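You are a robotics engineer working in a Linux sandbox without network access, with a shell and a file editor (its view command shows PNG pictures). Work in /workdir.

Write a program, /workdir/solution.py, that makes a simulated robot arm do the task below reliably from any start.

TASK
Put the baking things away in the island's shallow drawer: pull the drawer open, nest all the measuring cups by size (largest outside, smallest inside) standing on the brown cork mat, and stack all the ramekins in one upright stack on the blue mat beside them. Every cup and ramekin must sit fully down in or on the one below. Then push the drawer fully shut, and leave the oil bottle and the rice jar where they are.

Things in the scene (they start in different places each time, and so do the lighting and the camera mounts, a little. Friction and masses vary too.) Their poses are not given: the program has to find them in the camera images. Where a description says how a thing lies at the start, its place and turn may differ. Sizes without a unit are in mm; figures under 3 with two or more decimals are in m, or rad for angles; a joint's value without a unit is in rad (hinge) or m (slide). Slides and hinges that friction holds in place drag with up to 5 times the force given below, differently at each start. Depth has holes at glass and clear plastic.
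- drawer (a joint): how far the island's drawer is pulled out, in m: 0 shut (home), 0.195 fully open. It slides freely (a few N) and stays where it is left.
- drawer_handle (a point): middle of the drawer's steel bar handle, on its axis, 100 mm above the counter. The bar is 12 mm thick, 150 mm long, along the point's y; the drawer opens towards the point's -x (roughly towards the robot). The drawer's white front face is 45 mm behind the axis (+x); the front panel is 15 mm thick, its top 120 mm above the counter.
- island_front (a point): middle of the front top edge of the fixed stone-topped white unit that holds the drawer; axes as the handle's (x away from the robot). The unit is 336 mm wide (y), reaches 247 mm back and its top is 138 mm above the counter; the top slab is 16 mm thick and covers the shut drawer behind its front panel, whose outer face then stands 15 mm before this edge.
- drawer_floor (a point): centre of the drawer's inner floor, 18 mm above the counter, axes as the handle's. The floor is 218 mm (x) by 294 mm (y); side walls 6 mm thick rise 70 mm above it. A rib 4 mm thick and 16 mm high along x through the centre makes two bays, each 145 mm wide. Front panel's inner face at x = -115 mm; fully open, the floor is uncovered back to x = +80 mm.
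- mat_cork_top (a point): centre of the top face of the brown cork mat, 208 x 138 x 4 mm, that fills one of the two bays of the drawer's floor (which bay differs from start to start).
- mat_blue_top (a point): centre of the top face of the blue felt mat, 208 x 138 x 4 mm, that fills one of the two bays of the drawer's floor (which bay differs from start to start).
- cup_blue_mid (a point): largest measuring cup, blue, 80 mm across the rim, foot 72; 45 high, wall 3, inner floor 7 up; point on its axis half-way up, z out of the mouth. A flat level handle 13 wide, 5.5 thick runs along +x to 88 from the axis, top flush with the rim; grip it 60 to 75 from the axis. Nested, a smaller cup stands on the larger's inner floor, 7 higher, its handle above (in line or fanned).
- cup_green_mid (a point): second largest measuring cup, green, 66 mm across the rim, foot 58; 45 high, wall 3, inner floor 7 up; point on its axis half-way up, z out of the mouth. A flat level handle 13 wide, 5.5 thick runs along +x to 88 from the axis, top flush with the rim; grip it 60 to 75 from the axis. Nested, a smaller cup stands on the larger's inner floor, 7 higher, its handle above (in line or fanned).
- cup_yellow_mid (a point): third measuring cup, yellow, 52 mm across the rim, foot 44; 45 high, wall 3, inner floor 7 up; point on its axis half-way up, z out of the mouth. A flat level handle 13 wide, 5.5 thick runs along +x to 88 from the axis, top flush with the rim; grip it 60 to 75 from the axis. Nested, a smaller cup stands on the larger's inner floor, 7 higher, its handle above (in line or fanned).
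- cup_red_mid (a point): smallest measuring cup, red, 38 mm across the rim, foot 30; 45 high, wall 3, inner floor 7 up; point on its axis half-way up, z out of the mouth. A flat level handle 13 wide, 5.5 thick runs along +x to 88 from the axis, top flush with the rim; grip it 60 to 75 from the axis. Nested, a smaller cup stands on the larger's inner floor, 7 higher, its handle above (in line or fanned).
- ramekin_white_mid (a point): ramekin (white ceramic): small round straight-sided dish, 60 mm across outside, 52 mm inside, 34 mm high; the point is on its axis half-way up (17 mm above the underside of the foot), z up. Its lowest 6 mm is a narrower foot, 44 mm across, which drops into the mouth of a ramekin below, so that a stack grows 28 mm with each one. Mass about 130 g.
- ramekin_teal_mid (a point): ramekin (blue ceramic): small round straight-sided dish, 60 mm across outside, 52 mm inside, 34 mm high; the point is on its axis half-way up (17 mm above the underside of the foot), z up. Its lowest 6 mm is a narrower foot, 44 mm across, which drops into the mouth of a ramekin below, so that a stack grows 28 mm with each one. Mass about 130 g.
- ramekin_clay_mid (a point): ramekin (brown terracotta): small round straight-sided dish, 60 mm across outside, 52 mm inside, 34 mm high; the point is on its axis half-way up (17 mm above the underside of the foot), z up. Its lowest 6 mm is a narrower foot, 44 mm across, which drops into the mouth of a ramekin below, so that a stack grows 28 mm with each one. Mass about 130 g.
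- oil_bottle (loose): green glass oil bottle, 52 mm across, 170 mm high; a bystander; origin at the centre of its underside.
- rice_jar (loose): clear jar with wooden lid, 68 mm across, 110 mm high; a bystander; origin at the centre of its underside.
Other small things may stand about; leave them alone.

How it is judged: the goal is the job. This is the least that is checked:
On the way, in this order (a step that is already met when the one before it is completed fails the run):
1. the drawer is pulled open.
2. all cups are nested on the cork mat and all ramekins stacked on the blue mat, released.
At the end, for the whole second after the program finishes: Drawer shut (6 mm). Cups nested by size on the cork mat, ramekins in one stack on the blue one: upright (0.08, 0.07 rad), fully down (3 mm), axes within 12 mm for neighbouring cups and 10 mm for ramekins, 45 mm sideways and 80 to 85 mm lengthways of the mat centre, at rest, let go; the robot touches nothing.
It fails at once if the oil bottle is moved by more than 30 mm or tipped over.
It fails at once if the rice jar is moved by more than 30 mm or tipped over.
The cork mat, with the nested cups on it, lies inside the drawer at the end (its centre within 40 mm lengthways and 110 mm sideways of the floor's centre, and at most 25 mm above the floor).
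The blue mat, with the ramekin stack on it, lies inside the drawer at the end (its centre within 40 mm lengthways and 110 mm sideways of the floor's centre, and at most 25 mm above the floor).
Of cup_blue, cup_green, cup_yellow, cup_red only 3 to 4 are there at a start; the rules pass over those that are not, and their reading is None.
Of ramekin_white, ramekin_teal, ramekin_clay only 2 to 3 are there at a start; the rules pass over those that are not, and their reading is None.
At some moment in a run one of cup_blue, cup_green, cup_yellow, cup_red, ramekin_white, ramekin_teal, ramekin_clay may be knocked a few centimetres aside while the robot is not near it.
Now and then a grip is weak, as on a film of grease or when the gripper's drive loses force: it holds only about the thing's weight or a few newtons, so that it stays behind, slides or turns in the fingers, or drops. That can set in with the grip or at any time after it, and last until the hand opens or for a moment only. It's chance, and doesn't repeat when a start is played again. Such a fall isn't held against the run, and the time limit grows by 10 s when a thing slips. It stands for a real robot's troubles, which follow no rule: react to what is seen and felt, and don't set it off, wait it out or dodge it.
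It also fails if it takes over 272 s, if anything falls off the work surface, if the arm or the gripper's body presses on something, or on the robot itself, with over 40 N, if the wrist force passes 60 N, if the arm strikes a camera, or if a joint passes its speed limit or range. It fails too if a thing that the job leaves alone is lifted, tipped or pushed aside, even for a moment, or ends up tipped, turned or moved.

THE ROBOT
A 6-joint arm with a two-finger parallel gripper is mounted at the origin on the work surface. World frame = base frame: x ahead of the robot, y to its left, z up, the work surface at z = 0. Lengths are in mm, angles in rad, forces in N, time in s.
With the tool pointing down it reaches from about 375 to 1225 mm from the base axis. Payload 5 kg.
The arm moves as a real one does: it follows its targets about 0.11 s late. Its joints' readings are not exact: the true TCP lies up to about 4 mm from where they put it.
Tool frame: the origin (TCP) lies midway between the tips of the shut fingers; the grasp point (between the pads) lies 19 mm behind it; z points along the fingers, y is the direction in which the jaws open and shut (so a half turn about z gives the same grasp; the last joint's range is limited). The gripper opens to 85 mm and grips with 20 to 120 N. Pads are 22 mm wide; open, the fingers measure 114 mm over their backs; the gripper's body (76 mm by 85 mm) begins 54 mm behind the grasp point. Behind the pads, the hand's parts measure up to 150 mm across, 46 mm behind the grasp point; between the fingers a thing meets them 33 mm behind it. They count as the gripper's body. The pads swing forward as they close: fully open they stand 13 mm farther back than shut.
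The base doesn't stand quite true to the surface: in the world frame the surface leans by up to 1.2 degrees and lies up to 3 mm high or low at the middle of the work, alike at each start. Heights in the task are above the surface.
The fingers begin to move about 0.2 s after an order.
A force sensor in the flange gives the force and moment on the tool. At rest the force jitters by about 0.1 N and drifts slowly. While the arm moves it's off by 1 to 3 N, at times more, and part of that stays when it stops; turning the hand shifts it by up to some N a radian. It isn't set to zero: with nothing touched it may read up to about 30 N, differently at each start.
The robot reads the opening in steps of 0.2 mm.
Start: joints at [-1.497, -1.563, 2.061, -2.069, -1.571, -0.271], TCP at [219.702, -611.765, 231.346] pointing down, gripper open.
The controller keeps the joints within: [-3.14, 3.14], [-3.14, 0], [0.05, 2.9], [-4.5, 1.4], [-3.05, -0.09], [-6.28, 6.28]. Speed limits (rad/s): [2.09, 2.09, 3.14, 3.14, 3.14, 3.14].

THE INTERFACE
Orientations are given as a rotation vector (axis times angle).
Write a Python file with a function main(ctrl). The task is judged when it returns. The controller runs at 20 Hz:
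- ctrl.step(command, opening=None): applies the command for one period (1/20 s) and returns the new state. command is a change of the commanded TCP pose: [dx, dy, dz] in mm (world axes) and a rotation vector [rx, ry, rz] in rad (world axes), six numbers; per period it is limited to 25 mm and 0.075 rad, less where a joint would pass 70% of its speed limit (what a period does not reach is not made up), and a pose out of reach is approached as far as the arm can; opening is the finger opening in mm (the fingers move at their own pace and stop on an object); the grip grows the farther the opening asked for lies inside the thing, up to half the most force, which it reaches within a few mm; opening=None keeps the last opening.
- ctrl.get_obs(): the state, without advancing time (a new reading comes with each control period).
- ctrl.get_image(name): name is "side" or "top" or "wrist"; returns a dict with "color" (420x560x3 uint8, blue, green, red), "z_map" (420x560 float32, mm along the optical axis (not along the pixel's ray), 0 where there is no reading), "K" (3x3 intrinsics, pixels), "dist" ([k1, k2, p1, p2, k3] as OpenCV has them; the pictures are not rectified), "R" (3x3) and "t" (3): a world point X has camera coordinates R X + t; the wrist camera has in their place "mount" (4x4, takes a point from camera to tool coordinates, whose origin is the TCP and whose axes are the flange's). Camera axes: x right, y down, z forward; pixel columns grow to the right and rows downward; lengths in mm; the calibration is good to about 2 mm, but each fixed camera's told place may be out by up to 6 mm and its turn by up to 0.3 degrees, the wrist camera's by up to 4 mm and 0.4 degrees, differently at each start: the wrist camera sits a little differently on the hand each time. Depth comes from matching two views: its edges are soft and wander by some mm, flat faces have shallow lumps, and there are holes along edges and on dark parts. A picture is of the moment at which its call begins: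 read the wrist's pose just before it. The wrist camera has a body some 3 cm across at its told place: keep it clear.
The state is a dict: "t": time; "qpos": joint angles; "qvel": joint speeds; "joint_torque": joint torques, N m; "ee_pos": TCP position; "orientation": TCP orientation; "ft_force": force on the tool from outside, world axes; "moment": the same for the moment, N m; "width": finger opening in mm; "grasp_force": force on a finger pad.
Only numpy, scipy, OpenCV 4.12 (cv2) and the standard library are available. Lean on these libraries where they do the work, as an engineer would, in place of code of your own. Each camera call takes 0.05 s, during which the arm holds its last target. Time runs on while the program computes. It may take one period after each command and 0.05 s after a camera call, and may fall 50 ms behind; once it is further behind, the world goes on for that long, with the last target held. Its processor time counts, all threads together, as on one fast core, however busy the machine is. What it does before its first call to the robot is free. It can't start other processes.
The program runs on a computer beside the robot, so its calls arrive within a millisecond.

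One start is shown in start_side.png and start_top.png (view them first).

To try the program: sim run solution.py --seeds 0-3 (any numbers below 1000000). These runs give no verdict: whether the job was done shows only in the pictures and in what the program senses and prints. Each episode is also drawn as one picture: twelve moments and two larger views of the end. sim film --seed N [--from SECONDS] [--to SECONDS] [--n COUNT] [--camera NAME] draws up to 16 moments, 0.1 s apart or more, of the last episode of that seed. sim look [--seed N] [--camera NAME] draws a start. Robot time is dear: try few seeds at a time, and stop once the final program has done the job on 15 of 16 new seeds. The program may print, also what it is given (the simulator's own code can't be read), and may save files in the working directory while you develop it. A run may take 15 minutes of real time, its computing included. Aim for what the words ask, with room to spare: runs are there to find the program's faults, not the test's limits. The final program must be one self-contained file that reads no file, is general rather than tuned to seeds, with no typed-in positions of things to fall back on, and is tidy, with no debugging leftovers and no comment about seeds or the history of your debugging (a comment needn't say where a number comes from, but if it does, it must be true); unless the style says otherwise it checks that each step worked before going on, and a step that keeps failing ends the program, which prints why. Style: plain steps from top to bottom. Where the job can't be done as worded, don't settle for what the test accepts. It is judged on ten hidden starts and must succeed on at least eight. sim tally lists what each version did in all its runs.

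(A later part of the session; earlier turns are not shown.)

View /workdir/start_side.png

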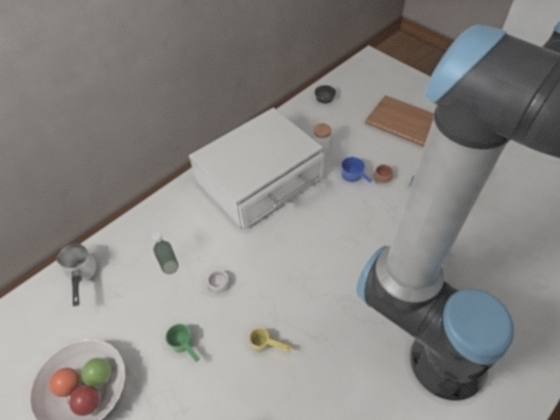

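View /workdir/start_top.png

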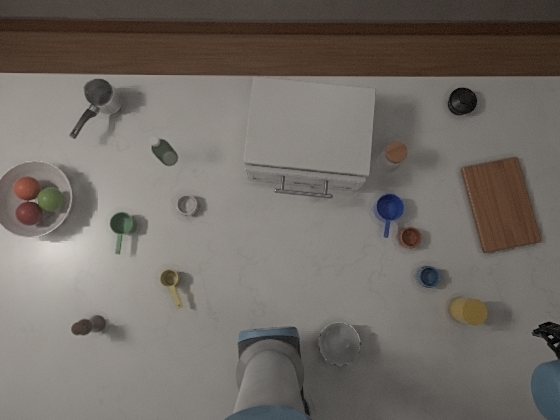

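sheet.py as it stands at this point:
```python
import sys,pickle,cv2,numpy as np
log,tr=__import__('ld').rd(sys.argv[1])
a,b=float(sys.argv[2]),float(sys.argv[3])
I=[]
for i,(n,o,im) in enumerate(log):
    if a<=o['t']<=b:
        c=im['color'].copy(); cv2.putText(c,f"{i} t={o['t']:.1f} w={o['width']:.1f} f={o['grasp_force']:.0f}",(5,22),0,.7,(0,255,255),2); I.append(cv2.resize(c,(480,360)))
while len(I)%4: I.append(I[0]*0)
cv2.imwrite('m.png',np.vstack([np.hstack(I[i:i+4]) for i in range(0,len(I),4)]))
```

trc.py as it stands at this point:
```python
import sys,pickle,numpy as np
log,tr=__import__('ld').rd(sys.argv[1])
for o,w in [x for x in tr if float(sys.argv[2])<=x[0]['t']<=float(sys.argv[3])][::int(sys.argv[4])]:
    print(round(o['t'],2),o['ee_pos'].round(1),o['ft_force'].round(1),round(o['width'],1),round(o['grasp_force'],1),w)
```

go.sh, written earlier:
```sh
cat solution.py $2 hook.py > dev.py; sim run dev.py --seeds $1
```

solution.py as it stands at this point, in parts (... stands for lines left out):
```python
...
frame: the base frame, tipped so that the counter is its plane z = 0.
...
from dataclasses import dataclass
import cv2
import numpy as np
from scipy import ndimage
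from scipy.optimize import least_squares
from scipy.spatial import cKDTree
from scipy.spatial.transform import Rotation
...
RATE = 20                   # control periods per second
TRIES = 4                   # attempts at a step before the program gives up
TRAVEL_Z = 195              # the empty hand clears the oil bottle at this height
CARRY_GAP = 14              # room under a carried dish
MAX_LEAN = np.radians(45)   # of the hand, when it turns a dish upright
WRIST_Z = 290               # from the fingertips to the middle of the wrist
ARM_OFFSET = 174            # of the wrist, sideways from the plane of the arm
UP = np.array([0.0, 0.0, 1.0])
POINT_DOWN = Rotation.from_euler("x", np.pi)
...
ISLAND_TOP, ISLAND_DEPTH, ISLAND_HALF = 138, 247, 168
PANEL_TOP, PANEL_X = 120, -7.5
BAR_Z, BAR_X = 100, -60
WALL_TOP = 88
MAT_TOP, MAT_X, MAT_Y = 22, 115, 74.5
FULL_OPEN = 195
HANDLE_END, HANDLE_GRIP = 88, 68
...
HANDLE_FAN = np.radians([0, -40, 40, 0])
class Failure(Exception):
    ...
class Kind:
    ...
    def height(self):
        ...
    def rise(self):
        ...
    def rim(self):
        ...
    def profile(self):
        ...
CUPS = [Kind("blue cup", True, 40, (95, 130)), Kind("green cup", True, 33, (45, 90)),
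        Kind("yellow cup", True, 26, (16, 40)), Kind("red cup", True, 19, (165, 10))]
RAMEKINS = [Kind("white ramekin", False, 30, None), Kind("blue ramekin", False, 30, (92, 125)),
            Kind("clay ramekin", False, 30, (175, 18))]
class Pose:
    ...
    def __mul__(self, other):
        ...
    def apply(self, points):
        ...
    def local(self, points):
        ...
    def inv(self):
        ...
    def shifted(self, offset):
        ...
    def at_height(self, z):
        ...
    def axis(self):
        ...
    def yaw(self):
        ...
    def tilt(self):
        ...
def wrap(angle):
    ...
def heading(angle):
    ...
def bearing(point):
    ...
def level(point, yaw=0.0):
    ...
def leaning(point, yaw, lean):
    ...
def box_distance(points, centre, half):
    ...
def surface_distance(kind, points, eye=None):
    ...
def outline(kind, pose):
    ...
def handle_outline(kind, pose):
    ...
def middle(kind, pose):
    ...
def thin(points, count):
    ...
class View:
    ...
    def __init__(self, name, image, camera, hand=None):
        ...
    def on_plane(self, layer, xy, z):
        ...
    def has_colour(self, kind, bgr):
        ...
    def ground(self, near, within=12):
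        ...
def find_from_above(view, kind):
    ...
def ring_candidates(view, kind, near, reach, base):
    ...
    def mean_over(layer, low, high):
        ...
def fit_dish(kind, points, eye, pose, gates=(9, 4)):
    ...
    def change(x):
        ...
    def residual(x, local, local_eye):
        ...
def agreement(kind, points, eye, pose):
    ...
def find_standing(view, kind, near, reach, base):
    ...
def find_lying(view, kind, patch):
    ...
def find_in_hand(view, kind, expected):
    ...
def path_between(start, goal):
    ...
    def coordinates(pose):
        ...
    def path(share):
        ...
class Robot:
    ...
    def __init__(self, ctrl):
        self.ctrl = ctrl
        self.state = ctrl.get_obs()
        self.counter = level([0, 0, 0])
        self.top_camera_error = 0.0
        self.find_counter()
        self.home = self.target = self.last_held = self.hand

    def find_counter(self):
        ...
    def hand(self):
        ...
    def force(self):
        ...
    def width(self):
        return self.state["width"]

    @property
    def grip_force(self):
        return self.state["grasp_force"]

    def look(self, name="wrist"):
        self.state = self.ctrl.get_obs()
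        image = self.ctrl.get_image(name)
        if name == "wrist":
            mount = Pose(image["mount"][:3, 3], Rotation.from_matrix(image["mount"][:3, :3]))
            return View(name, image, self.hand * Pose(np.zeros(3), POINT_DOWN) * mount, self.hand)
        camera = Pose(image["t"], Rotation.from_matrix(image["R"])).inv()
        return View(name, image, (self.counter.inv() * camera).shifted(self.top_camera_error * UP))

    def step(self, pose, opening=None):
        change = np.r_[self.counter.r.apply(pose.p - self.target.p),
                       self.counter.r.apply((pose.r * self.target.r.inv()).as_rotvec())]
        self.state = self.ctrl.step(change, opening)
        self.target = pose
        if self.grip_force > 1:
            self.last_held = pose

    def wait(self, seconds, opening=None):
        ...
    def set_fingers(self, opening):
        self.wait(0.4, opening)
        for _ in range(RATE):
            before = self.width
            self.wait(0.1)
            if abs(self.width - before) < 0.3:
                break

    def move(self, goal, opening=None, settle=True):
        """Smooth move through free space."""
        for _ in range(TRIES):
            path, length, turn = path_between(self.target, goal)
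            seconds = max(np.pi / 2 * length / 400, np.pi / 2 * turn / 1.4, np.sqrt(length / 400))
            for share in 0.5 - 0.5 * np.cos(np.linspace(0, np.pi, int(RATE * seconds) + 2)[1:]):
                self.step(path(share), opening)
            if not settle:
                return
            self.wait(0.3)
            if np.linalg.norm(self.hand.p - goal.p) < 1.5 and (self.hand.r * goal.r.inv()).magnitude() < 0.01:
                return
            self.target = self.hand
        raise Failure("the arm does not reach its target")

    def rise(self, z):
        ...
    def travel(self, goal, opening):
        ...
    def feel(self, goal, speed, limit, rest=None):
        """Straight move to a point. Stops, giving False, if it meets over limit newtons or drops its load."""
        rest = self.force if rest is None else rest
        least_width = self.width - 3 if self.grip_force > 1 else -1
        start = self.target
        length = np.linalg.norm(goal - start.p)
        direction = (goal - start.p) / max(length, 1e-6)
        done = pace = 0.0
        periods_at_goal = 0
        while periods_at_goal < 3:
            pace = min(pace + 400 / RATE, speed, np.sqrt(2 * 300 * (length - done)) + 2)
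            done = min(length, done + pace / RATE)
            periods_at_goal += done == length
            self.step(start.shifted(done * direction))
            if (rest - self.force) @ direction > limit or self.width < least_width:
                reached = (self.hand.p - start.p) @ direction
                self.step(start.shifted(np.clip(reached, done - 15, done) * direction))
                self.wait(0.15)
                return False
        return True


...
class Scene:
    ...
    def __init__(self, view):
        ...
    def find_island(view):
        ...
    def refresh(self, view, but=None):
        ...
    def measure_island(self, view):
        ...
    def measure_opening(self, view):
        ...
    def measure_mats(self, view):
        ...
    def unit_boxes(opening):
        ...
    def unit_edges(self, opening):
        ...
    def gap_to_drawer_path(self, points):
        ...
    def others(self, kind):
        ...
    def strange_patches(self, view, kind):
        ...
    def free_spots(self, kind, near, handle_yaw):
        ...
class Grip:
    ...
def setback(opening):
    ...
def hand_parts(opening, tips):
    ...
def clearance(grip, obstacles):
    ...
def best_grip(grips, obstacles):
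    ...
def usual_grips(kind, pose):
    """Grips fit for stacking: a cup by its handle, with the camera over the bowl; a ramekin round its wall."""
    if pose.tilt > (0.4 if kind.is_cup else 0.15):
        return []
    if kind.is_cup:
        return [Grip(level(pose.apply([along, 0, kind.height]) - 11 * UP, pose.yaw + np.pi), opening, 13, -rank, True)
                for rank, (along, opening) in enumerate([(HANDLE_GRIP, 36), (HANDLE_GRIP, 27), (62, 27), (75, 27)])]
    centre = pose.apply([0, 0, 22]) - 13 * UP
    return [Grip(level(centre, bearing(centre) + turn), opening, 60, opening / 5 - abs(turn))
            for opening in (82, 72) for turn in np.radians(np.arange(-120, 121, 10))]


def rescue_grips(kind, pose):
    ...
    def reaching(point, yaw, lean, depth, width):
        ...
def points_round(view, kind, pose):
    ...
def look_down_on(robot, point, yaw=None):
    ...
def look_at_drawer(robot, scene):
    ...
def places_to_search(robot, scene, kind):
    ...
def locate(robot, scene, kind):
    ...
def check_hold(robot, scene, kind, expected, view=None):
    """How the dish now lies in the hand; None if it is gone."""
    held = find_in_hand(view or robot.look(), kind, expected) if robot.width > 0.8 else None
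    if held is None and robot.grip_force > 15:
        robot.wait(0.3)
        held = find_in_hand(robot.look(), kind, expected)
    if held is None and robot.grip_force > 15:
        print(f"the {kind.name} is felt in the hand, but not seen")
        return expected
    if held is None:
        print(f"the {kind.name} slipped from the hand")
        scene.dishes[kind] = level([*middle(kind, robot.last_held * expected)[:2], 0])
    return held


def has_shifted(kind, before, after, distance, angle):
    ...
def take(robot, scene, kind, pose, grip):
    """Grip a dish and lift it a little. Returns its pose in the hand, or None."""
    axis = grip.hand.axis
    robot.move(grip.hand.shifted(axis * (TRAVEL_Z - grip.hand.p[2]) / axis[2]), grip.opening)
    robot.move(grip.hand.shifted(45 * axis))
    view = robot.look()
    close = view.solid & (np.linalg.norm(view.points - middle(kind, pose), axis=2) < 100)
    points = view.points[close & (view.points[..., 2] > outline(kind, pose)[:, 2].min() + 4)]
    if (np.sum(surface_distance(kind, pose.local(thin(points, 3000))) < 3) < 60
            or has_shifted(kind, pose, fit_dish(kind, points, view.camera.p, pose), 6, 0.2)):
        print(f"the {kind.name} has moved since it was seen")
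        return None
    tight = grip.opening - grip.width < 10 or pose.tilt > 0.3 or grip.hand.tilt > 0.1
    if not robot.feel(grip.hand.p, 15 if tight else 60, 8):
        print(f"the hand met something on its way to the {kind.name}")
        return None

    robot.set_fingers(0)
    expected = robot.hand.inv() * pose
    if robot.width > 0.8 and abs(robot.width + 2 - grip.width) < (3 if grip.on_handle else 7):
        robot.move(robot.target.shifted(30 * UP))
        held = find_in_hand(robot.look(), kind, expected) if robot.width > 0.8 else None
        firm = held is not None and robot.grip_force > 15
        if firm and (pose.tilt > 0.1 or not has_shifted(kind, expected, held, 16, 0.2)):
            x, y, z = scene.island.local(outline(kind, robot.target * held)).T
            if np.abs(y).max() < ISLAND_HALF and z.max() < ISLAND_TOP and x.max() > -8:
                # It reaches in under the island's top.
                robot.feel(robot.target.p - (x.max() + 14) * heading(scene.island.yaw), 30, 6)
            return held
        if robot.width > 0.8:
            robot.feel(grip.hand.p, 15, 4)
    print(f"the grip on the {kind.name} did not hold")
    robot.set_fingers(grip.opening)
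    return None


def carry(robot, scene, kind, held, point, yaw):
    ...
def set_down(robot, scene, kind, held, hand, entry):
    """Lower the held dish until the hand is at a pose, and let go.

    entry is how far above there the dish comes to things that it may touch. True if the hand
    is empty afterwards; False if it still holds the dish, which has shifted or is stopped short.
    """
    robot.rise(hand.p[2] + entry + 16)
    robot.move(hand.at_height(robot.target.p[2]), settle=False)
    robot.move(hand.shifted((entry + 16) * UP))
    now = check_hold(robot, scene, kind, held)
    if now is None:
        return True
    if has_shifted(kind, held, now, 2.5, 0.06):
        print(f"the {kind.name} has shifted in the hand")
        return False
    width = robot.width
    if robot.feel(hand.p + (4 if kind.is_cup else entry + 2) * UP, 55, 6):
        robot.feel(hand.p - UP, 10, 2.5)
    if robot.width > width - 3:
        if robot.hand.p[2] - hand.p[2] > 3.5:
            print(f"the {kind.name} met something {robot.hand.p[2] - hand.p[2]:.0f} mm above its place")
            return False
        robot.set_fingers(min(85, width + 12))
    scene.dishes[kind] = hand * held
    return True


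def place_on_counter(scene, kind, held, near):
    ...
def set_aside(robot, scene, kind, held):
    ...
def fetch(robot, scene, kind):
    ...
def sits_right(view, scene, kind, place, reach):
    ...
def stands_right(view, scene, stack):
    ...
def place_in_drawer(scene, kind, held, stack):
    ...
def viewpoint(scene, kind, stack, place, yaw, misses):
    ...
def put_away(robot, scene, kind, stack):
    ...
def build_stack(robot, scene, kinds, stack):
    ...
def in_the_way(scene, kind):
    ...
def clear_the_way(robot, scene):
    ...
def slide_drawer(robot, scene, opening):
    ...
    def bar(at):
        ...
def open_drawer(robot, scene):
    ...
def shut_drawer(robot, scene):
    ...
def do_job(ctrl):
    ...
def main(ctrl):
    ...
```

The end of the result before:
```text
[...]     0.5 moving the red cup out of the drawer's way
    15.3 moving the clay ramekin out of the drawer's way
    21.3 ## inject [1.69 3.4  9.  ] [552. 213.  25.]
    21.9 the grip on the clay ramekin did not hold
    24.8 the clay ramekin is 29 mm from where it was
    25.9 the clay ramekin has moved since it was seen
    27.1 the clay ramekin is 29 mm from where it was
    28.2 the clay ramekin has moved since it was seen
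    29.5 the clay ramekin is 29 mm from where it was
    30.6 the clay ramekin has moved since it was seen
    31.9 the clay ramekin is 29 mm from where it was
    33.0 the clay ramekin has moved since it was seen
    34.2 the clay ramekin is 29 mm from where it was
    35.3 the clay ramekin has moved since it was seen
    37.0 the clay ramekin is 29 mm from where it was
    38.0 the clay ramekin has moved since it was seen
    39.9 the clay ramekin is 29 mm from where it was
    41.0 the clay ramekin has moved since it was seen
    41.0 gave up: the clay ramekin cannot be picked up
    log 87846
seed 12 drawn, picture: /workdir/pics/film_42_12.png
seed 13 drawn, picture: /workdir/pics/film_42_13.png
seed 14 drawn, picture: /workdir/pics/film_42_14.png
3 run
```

```bash
cd /workdir; python3 sheet.py 87846 20 30; cp m.png m2.png; python3 sheet.py 25647 2 32; python3 -c "
import cv2,numpy as np
cv2.imwrite('m.png',np.vstack([cv2.imread(f) for f in ('m2.png','m.png')]))"; python3 trc.py 41569 123.5 125.5 2
```

View /workdir/m.png

```text
123.53 [607.1 346.8 161.7] [-0.2 26.9  8.9] 0.0 0.0 None
123.63 [605.5 336.5 161.8] [-0.3 27.8  8.1] 0.0 0.0 None
123.73 [603.  320.2 162. ] [ 0.8 27.3  8.1] 0.0 0.0 None
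123.83 [598.9 298.7 162.4] [ 1.2 25.8  7.2] 0.0 0.0 None
123.93 [593.2 273.5 162.8] [ 1.5 26.2  7.9] 0.0 0.0 None
124.03 [585.6 246.2 163.3] [ 1.5 26.5  7.8] 0.0 0.0 None
124.13 [576.3 218.2 163.7] [ 0.9 26.1  7.9] 0.0 0.0 None
124.23 [565.8 191.3 164.2] [ 1.2 27.2  7.6] 0.0 0.0 None
124.33 [554.7 166.6 164.6] [ 0.4 26.5  8.6] 0.0 0.0 None
124.43 [543.8 145.3 165. ] [ 1.8 26.3  9.5] 0.0 0.0 None
124.53 [534.1 128.1 165.3] [ 1.3 27.6  9.7] 0.0 0.0 None
124.63 [526.5 115.5 165.5] [ 1.6 26.5  8.2] 0.0 0.0 None
124.73 [521.6 107.7 165.7] [ 1.3 25.9  8.1] 0.0 0.0 None
124.83 [519.6 104.7 165.7] [ 1.3 26.5  8.4] 0.0 0.0 None
124.93 [519.2 104.2 165.7] [ 1.5 27.   8.2] 0.0 0.0 None
125.03 [519.2 104.1 165.7] [ 1.7 27.3  8.1] 0.0 0.0 None
125.18 [519.  104.1 166.5] [ 1.1 26.9  6.2] 0.0 0.0 None
125.28 [518.9 104.3 174.5] [ 1.7 27.3  6.8] 0.0 0.0 None
125.38 [519.4 104.4 188.3] [ 2.1 26.8  8.7] 0.0 0.0 None
125.48 [520.  104.8 196.2] [ 1.5 26.4  8.5] 0.0 0.0 85
```

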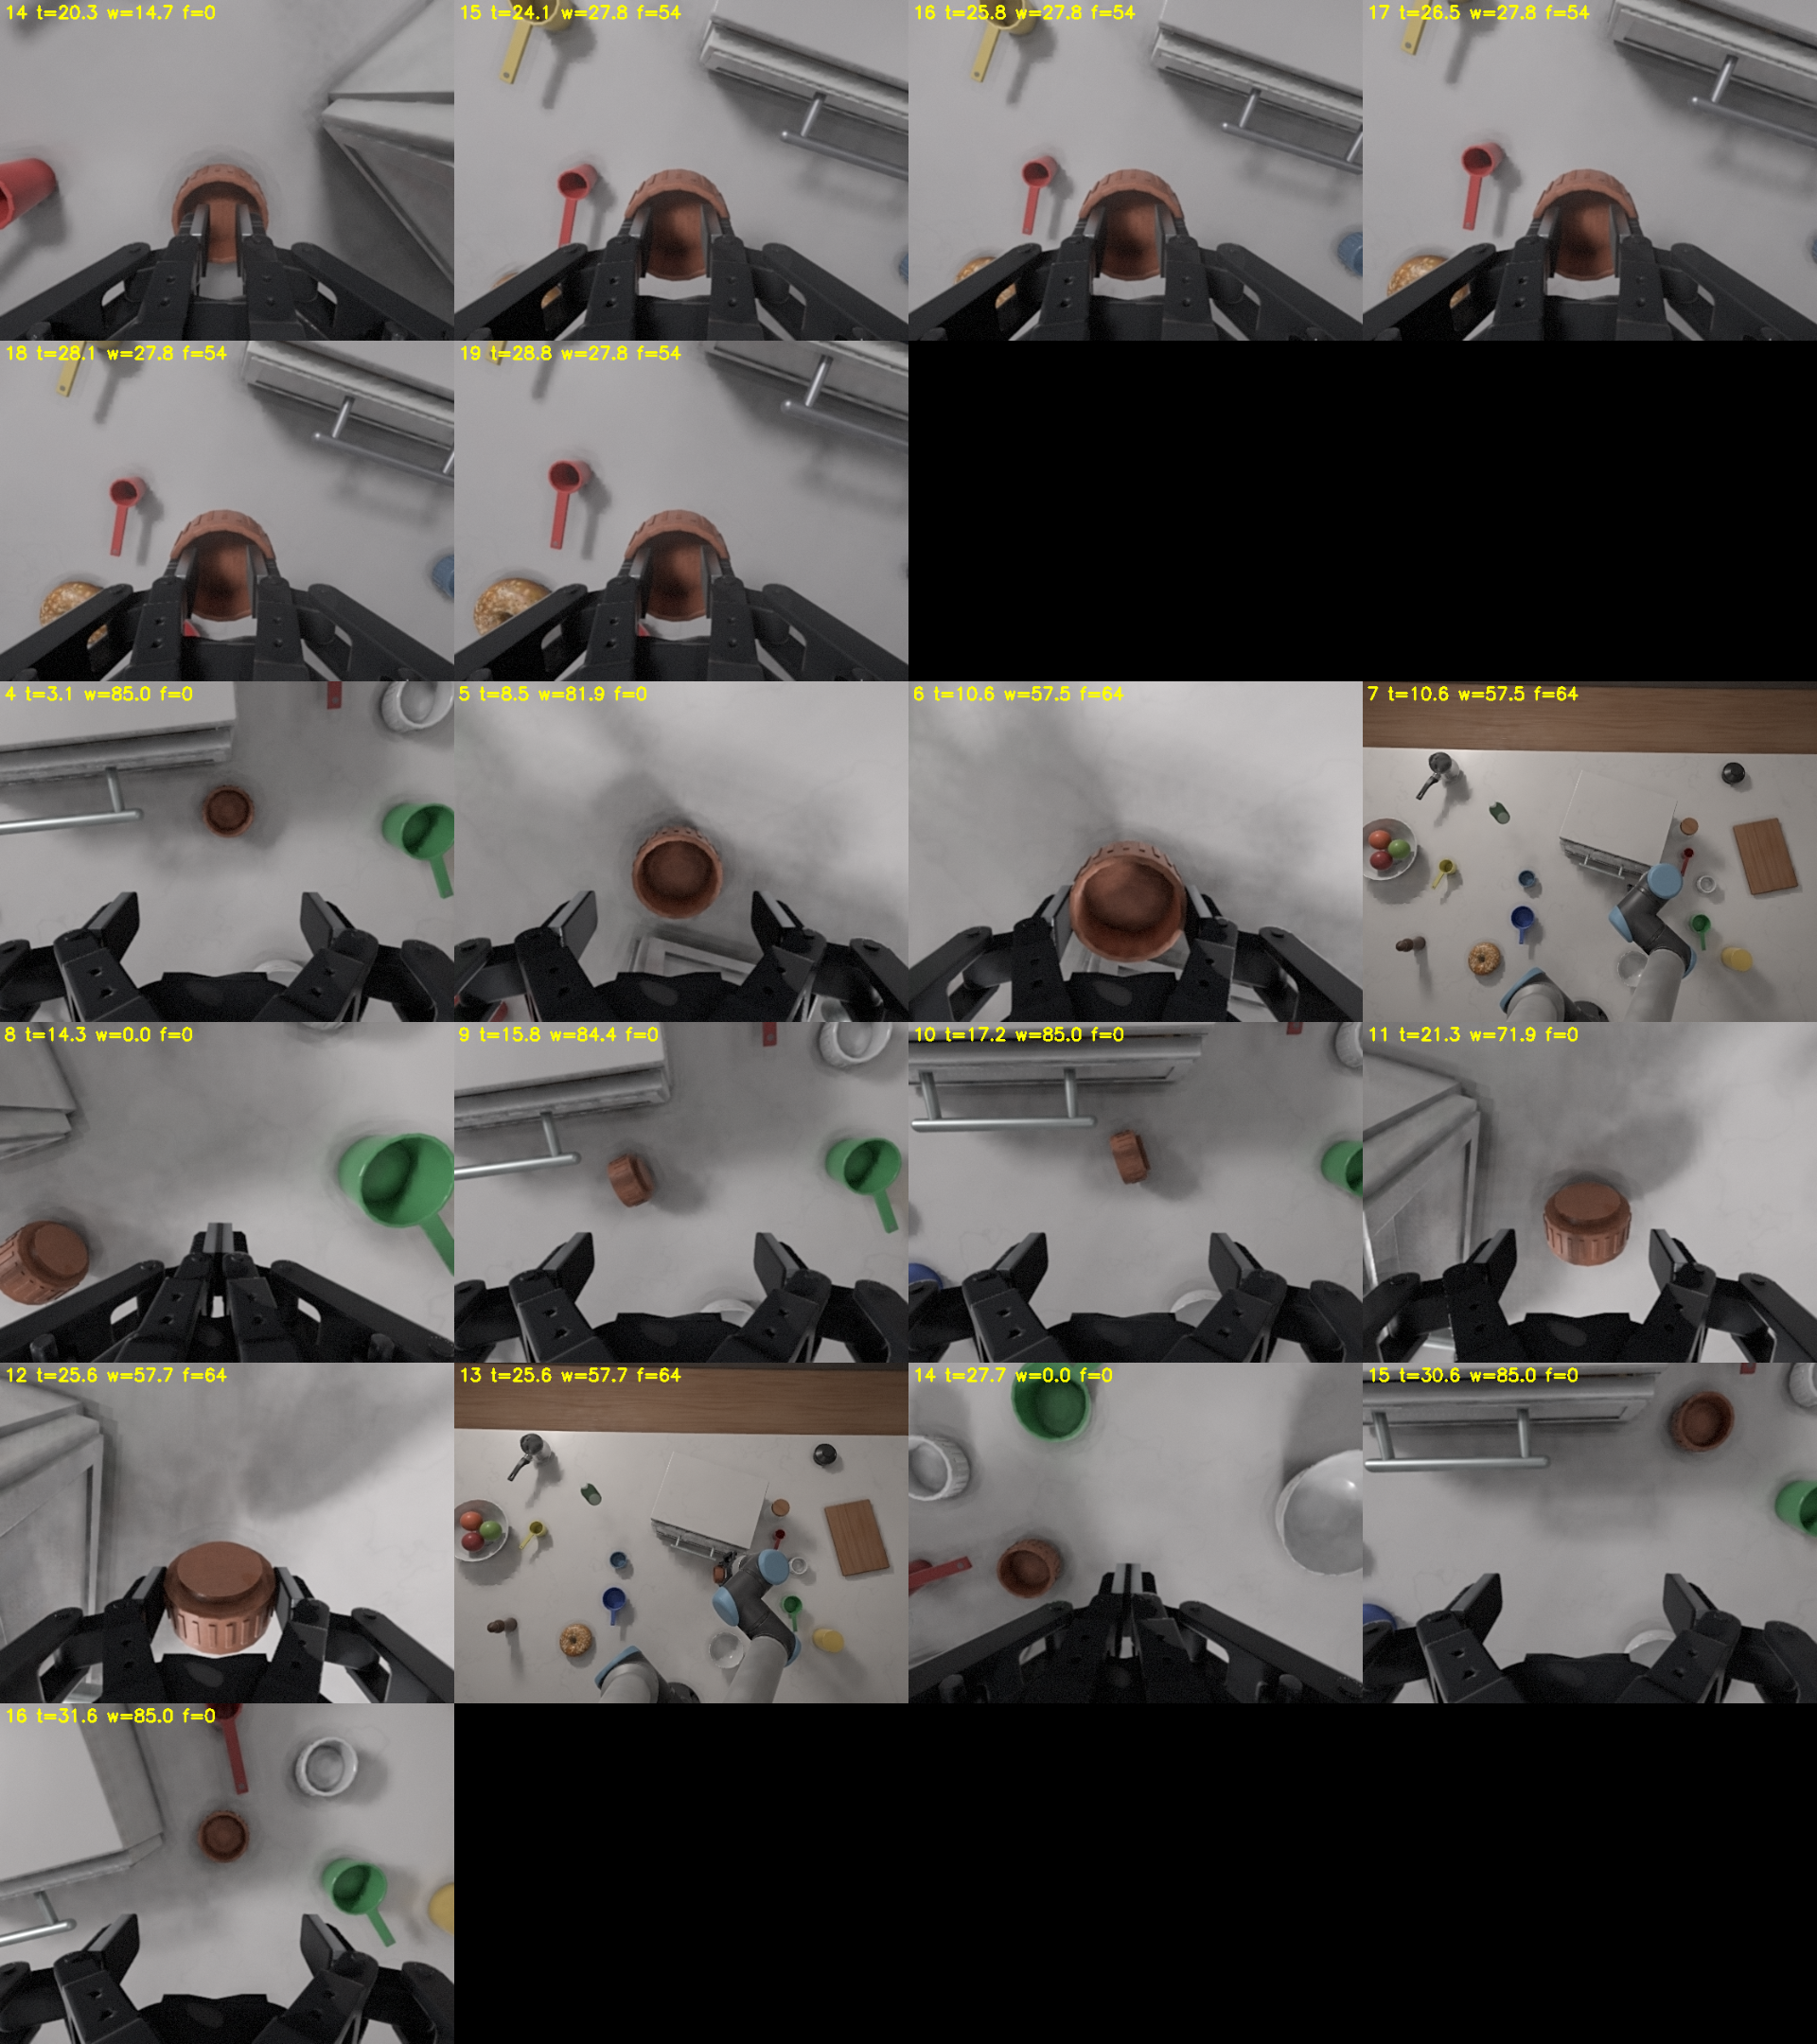

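```bash
cd /workdir; python3 - <<'E'
exec(open('ed.py').read())
rep('''        self.top_camera_error = 0.0
''','''        self.top_camera_error = 0.0
        self.gripped = None         # the fingers' width when they last shut, until they are opened
''')
rep('''    def look(self, name''','''    @property
    def holding(self):
        """Whether what the fingers shut on still keeps them apart."""
        return self.gripped is not None and self.width > max(0.8, self.gripped - (3 if self.gripped < 20 else 7))

    def look(self, name''')
rep('''        self.target = pose
        if self.grip_force > 1:
''','''        self.target = pose
        if opening:
            self.gripped = None
        if self.holding:
''')
rep('''    def move(self, goal''','''    def grip(self):
        self.set_fingers(0)
        self.gripped = self.width

    def let_go(self, opening):
        """Open the fingers, unless they have shut on nothing: they may then be inside a dish."""
        if not self.holding:
            self.set_fingers(0)
        if self.width > 0.8:
            self.set_fingers(min(85, opening))

    def move(self, goal''')
rep('''        least_width = self.width - 3 if self.grip_force > 1 else -1
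''','''        loaded = self.holding
''')
rep("or self.width < least_width:","or (loaded and not self.holding):")
rep("find_in_hand(view or robot.look(), kind, expected) if robot.width > 0.8 else None","find_in_hand(view or robot.look(), kind, expected) if robot.holding else None")
rep('''    if held is None and robot.grip_force > 15:
        robot.wait(0.3)
        held = find_in_hand(robot.look(), kind, expected)
''','''    if held is None and robot.width > 0.8:
        # The fingers may be closing on another part of it.
        robot.grip()
        held = find_in_hand(robot.look(), kind, expected) if robot.holding else None
''')
rep('''    robot.set_fingers(0)
    expected = robot.hand.inv() * pose
    if robot.width > 0.8 and abs(''','''    robot.grip()
    expected = robot.hand.inv() * pose
    if robot.holding and abs(''')
rep("find_in_hand(robot.look(), kind, expected) if robot.width > 0.8 else None\n        firm","find_in_hand(robot.look(), kind, expected) if robot.holding else None\n        firm")
rep('''        if robot.width > 0.8:
            robot.feel(grip.hand.p, 15, 4)
    print(f"the grip on the {kind.name} did not hold")
    robot.set_fingers(grip.opening)
''','''        if robot.holding:
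            robot.feel(grip.hand.p, 15, 4)
    print(f"the grip on the {kind.name} did not hold")
    robot.let_go(grip.opening)
''')
between('''    width = robot.width
    if robot.feel(hand.p''','''    scene.dishes[kind] = hand * held''','''    if robot.feel(hand.p + (4 if kind.is_cup else entry + 2) * UP, 55, 6):
        robot.feel(hand.p - UP, 10, 2.5)
    if robot.holding and robot.hand.p[2] - hand.p[2] > 3.5:
        print(f"the {kind.name} met something {robot.hand.p[2] - hand.p[2]:.0f} mm above its place")
        return False
    robot.let_go(robot.gripped + 12)
''')
rep("np.radians(np.arange(-120, 121, 10))]","np.radians(np.arange(-170, 171, 10))]")
save()
E
cat > fliptest.py <<'E'

def do_job(ctrl):
    robot = Robot(ctrl); scene = Scene(robot.look("top"))
    def topple(kind):
        pose=locate(robot,scene,kind); known=scene.others(kind); ob=np.vstack([scene.just_seen,known[known[:,2]>85]])
        if not kind.is_cup:
            held=fetch(robot,scene,kind); robot.rise(165); robot.wait(.5); robot.wait(1.5,robot.width+3.2); robot.set_fingers(80); return
        w=2*kind.radius-3; gs=[]
        for yaw in np.radians(np.arange(0,360,15)):
            g=Grip(leaning(pose.apply(24*UP),yaw,-.72)*level(-(8+setback(w))*UP),min(85,w+22),w,-3*abs(wrap(yaw-bearing(pose.p)-1.57)))
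            if clearance(g,handle_outline(kind,pose))>3 and abs(np.cos(yaw-pose.yaw))<.9 : gs.append(g)
        g,_=best_grip(gs,ob)
        if g is None: print('no test grip'); return
        held=take(robot,scene,kind,pose,g)
        if held is None: return
        robot.rise(150); h=leaning(robot.target.p,g.hand.yaw,.8); robot.move(h)
        robot.move(h.shifted((25-outline(kind,h*held)[:,2].min())*UP)); robot.set_fingers(85); robot.wait(1)
    for kind in [k for k in scene.dishes if k.name in NAMES]:
        topple(kind); print('toppled',kind.name)
        try:
            held=fetch(robot,scene,kind); print('fetched',kind.name,held.tilt); set_aside(robot,scene,kind,held)
        except Failure as e: print('FAIL',e)
E
(cat fliptest.py; echo "NAMES=['white ramekin','clay ramekin','red cup','green cup']") > inj.py; sh go.sh 5-6 inj.py
```

```text
seed 5: ran (244.69 s, 21.14 s of it while the program computed)
  peaks (forces smoothed over 0.04 s; joint_speed as a share of its limit): {'wrist_N': 15.87, 'joint_speed': 0.52}
  printed:
    7.9 the green cup has moved since it was seen
    7.9 toppled green cup
    16.6 fetched green cup 0.005374140795327747
    30.3 the red cup has moved since it was seen
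    30.3 toppled red cup
    38.6 fetched red cup 0.009965951249830785
    52.5 toppled white ramekin
    56.5 the white ramekin is 108 mm from where it was
    56.5 the white ramekin is tipped by 180 degrees
    73.5 the white ramekin is tipped by 180 degrees
    92.9 the white ramekin is tipped by 91 degrees
    97.2 the white ramekin has moved since it was seen
    101.9 the white ramekin is tipped by 90 degrees
    106.0 the white ramekin has moved since it was seen
    110.6 the white ramekin is tipped by 90 degrees
    114.7 the white ramekin has moved since it was seen
    119.0 the white ramekin is tipped by 90 degrees
    123.1 the white ramekin has moved since it was seen
    127.7 the white ramekin is tipped by 91 degrees
    131.8 the white ramekin has moved since it was seen
    136.5 the white ramekin is tipped by 91 degrees
    140.6 the white ramekin has moved since it was seen
    140.6 FAIL the white ramekin cannot be picked up
    152.2 toppled clay ramekin
    156.2 the clay ramekin is 95 mm from where it was
    156.2 the clay ramekin is tipped by 179 degrees
    172.4 the clay ramekin is tipped by 180 degrees
    190.6 the clay ramekin is tipped by 90 degrees
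    194.7 the clay ramekin has moved since it was seen
    199.0 the clay ramekin is tipped by 91 degrees
    203.1 the clay ramekin has moved since it was seen
    207.2 the clay ramekin is tipped by 91 degrees
    211.2 the clay ramekin has moved since it was seen
    215.5 the clay ramekin is tipped by 91 degrees
    239.8 fetched clay ramekin 0.008233864355102552
    243.2 done: everything is put away and the drawer is shut
    log 39969
seed 6: ran (84.32 s, 2.67 s of it while the program computed)
  peaks (forces smoothed over 0.04 s; joint_speed as a share of its limit): {'wrist_N': 15.69, 'joint_speed': 0.49}
  printed:
    2.9 no test grip
    2.9 toppled green cup
    7.3 fetched green cup 0.009205344971563938
    16.1 no test grip
    16.1 toppled red cup
    20.9 fetched red cup 0.008707763392356046
    36.5 toppled white ramekin
    41.2 fetched white ramekin 0.003561590599591199
    55.9 toppled clay ramekin
    59.1 the clay ramekin is 50 mm from where it was
    59.1 the clay ramekin is tipped by 90 degrees
    79.6 fetched clay ramekin 0.001898624099800155
    82.9 done: everything is put away and the drawer is shut
    log 11998
seed 5 drawn, picture: /workdir/pics/film_44_5.png
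seed 6 drawn, picture: /workdir/pics/film_44_6.png
2 run
```

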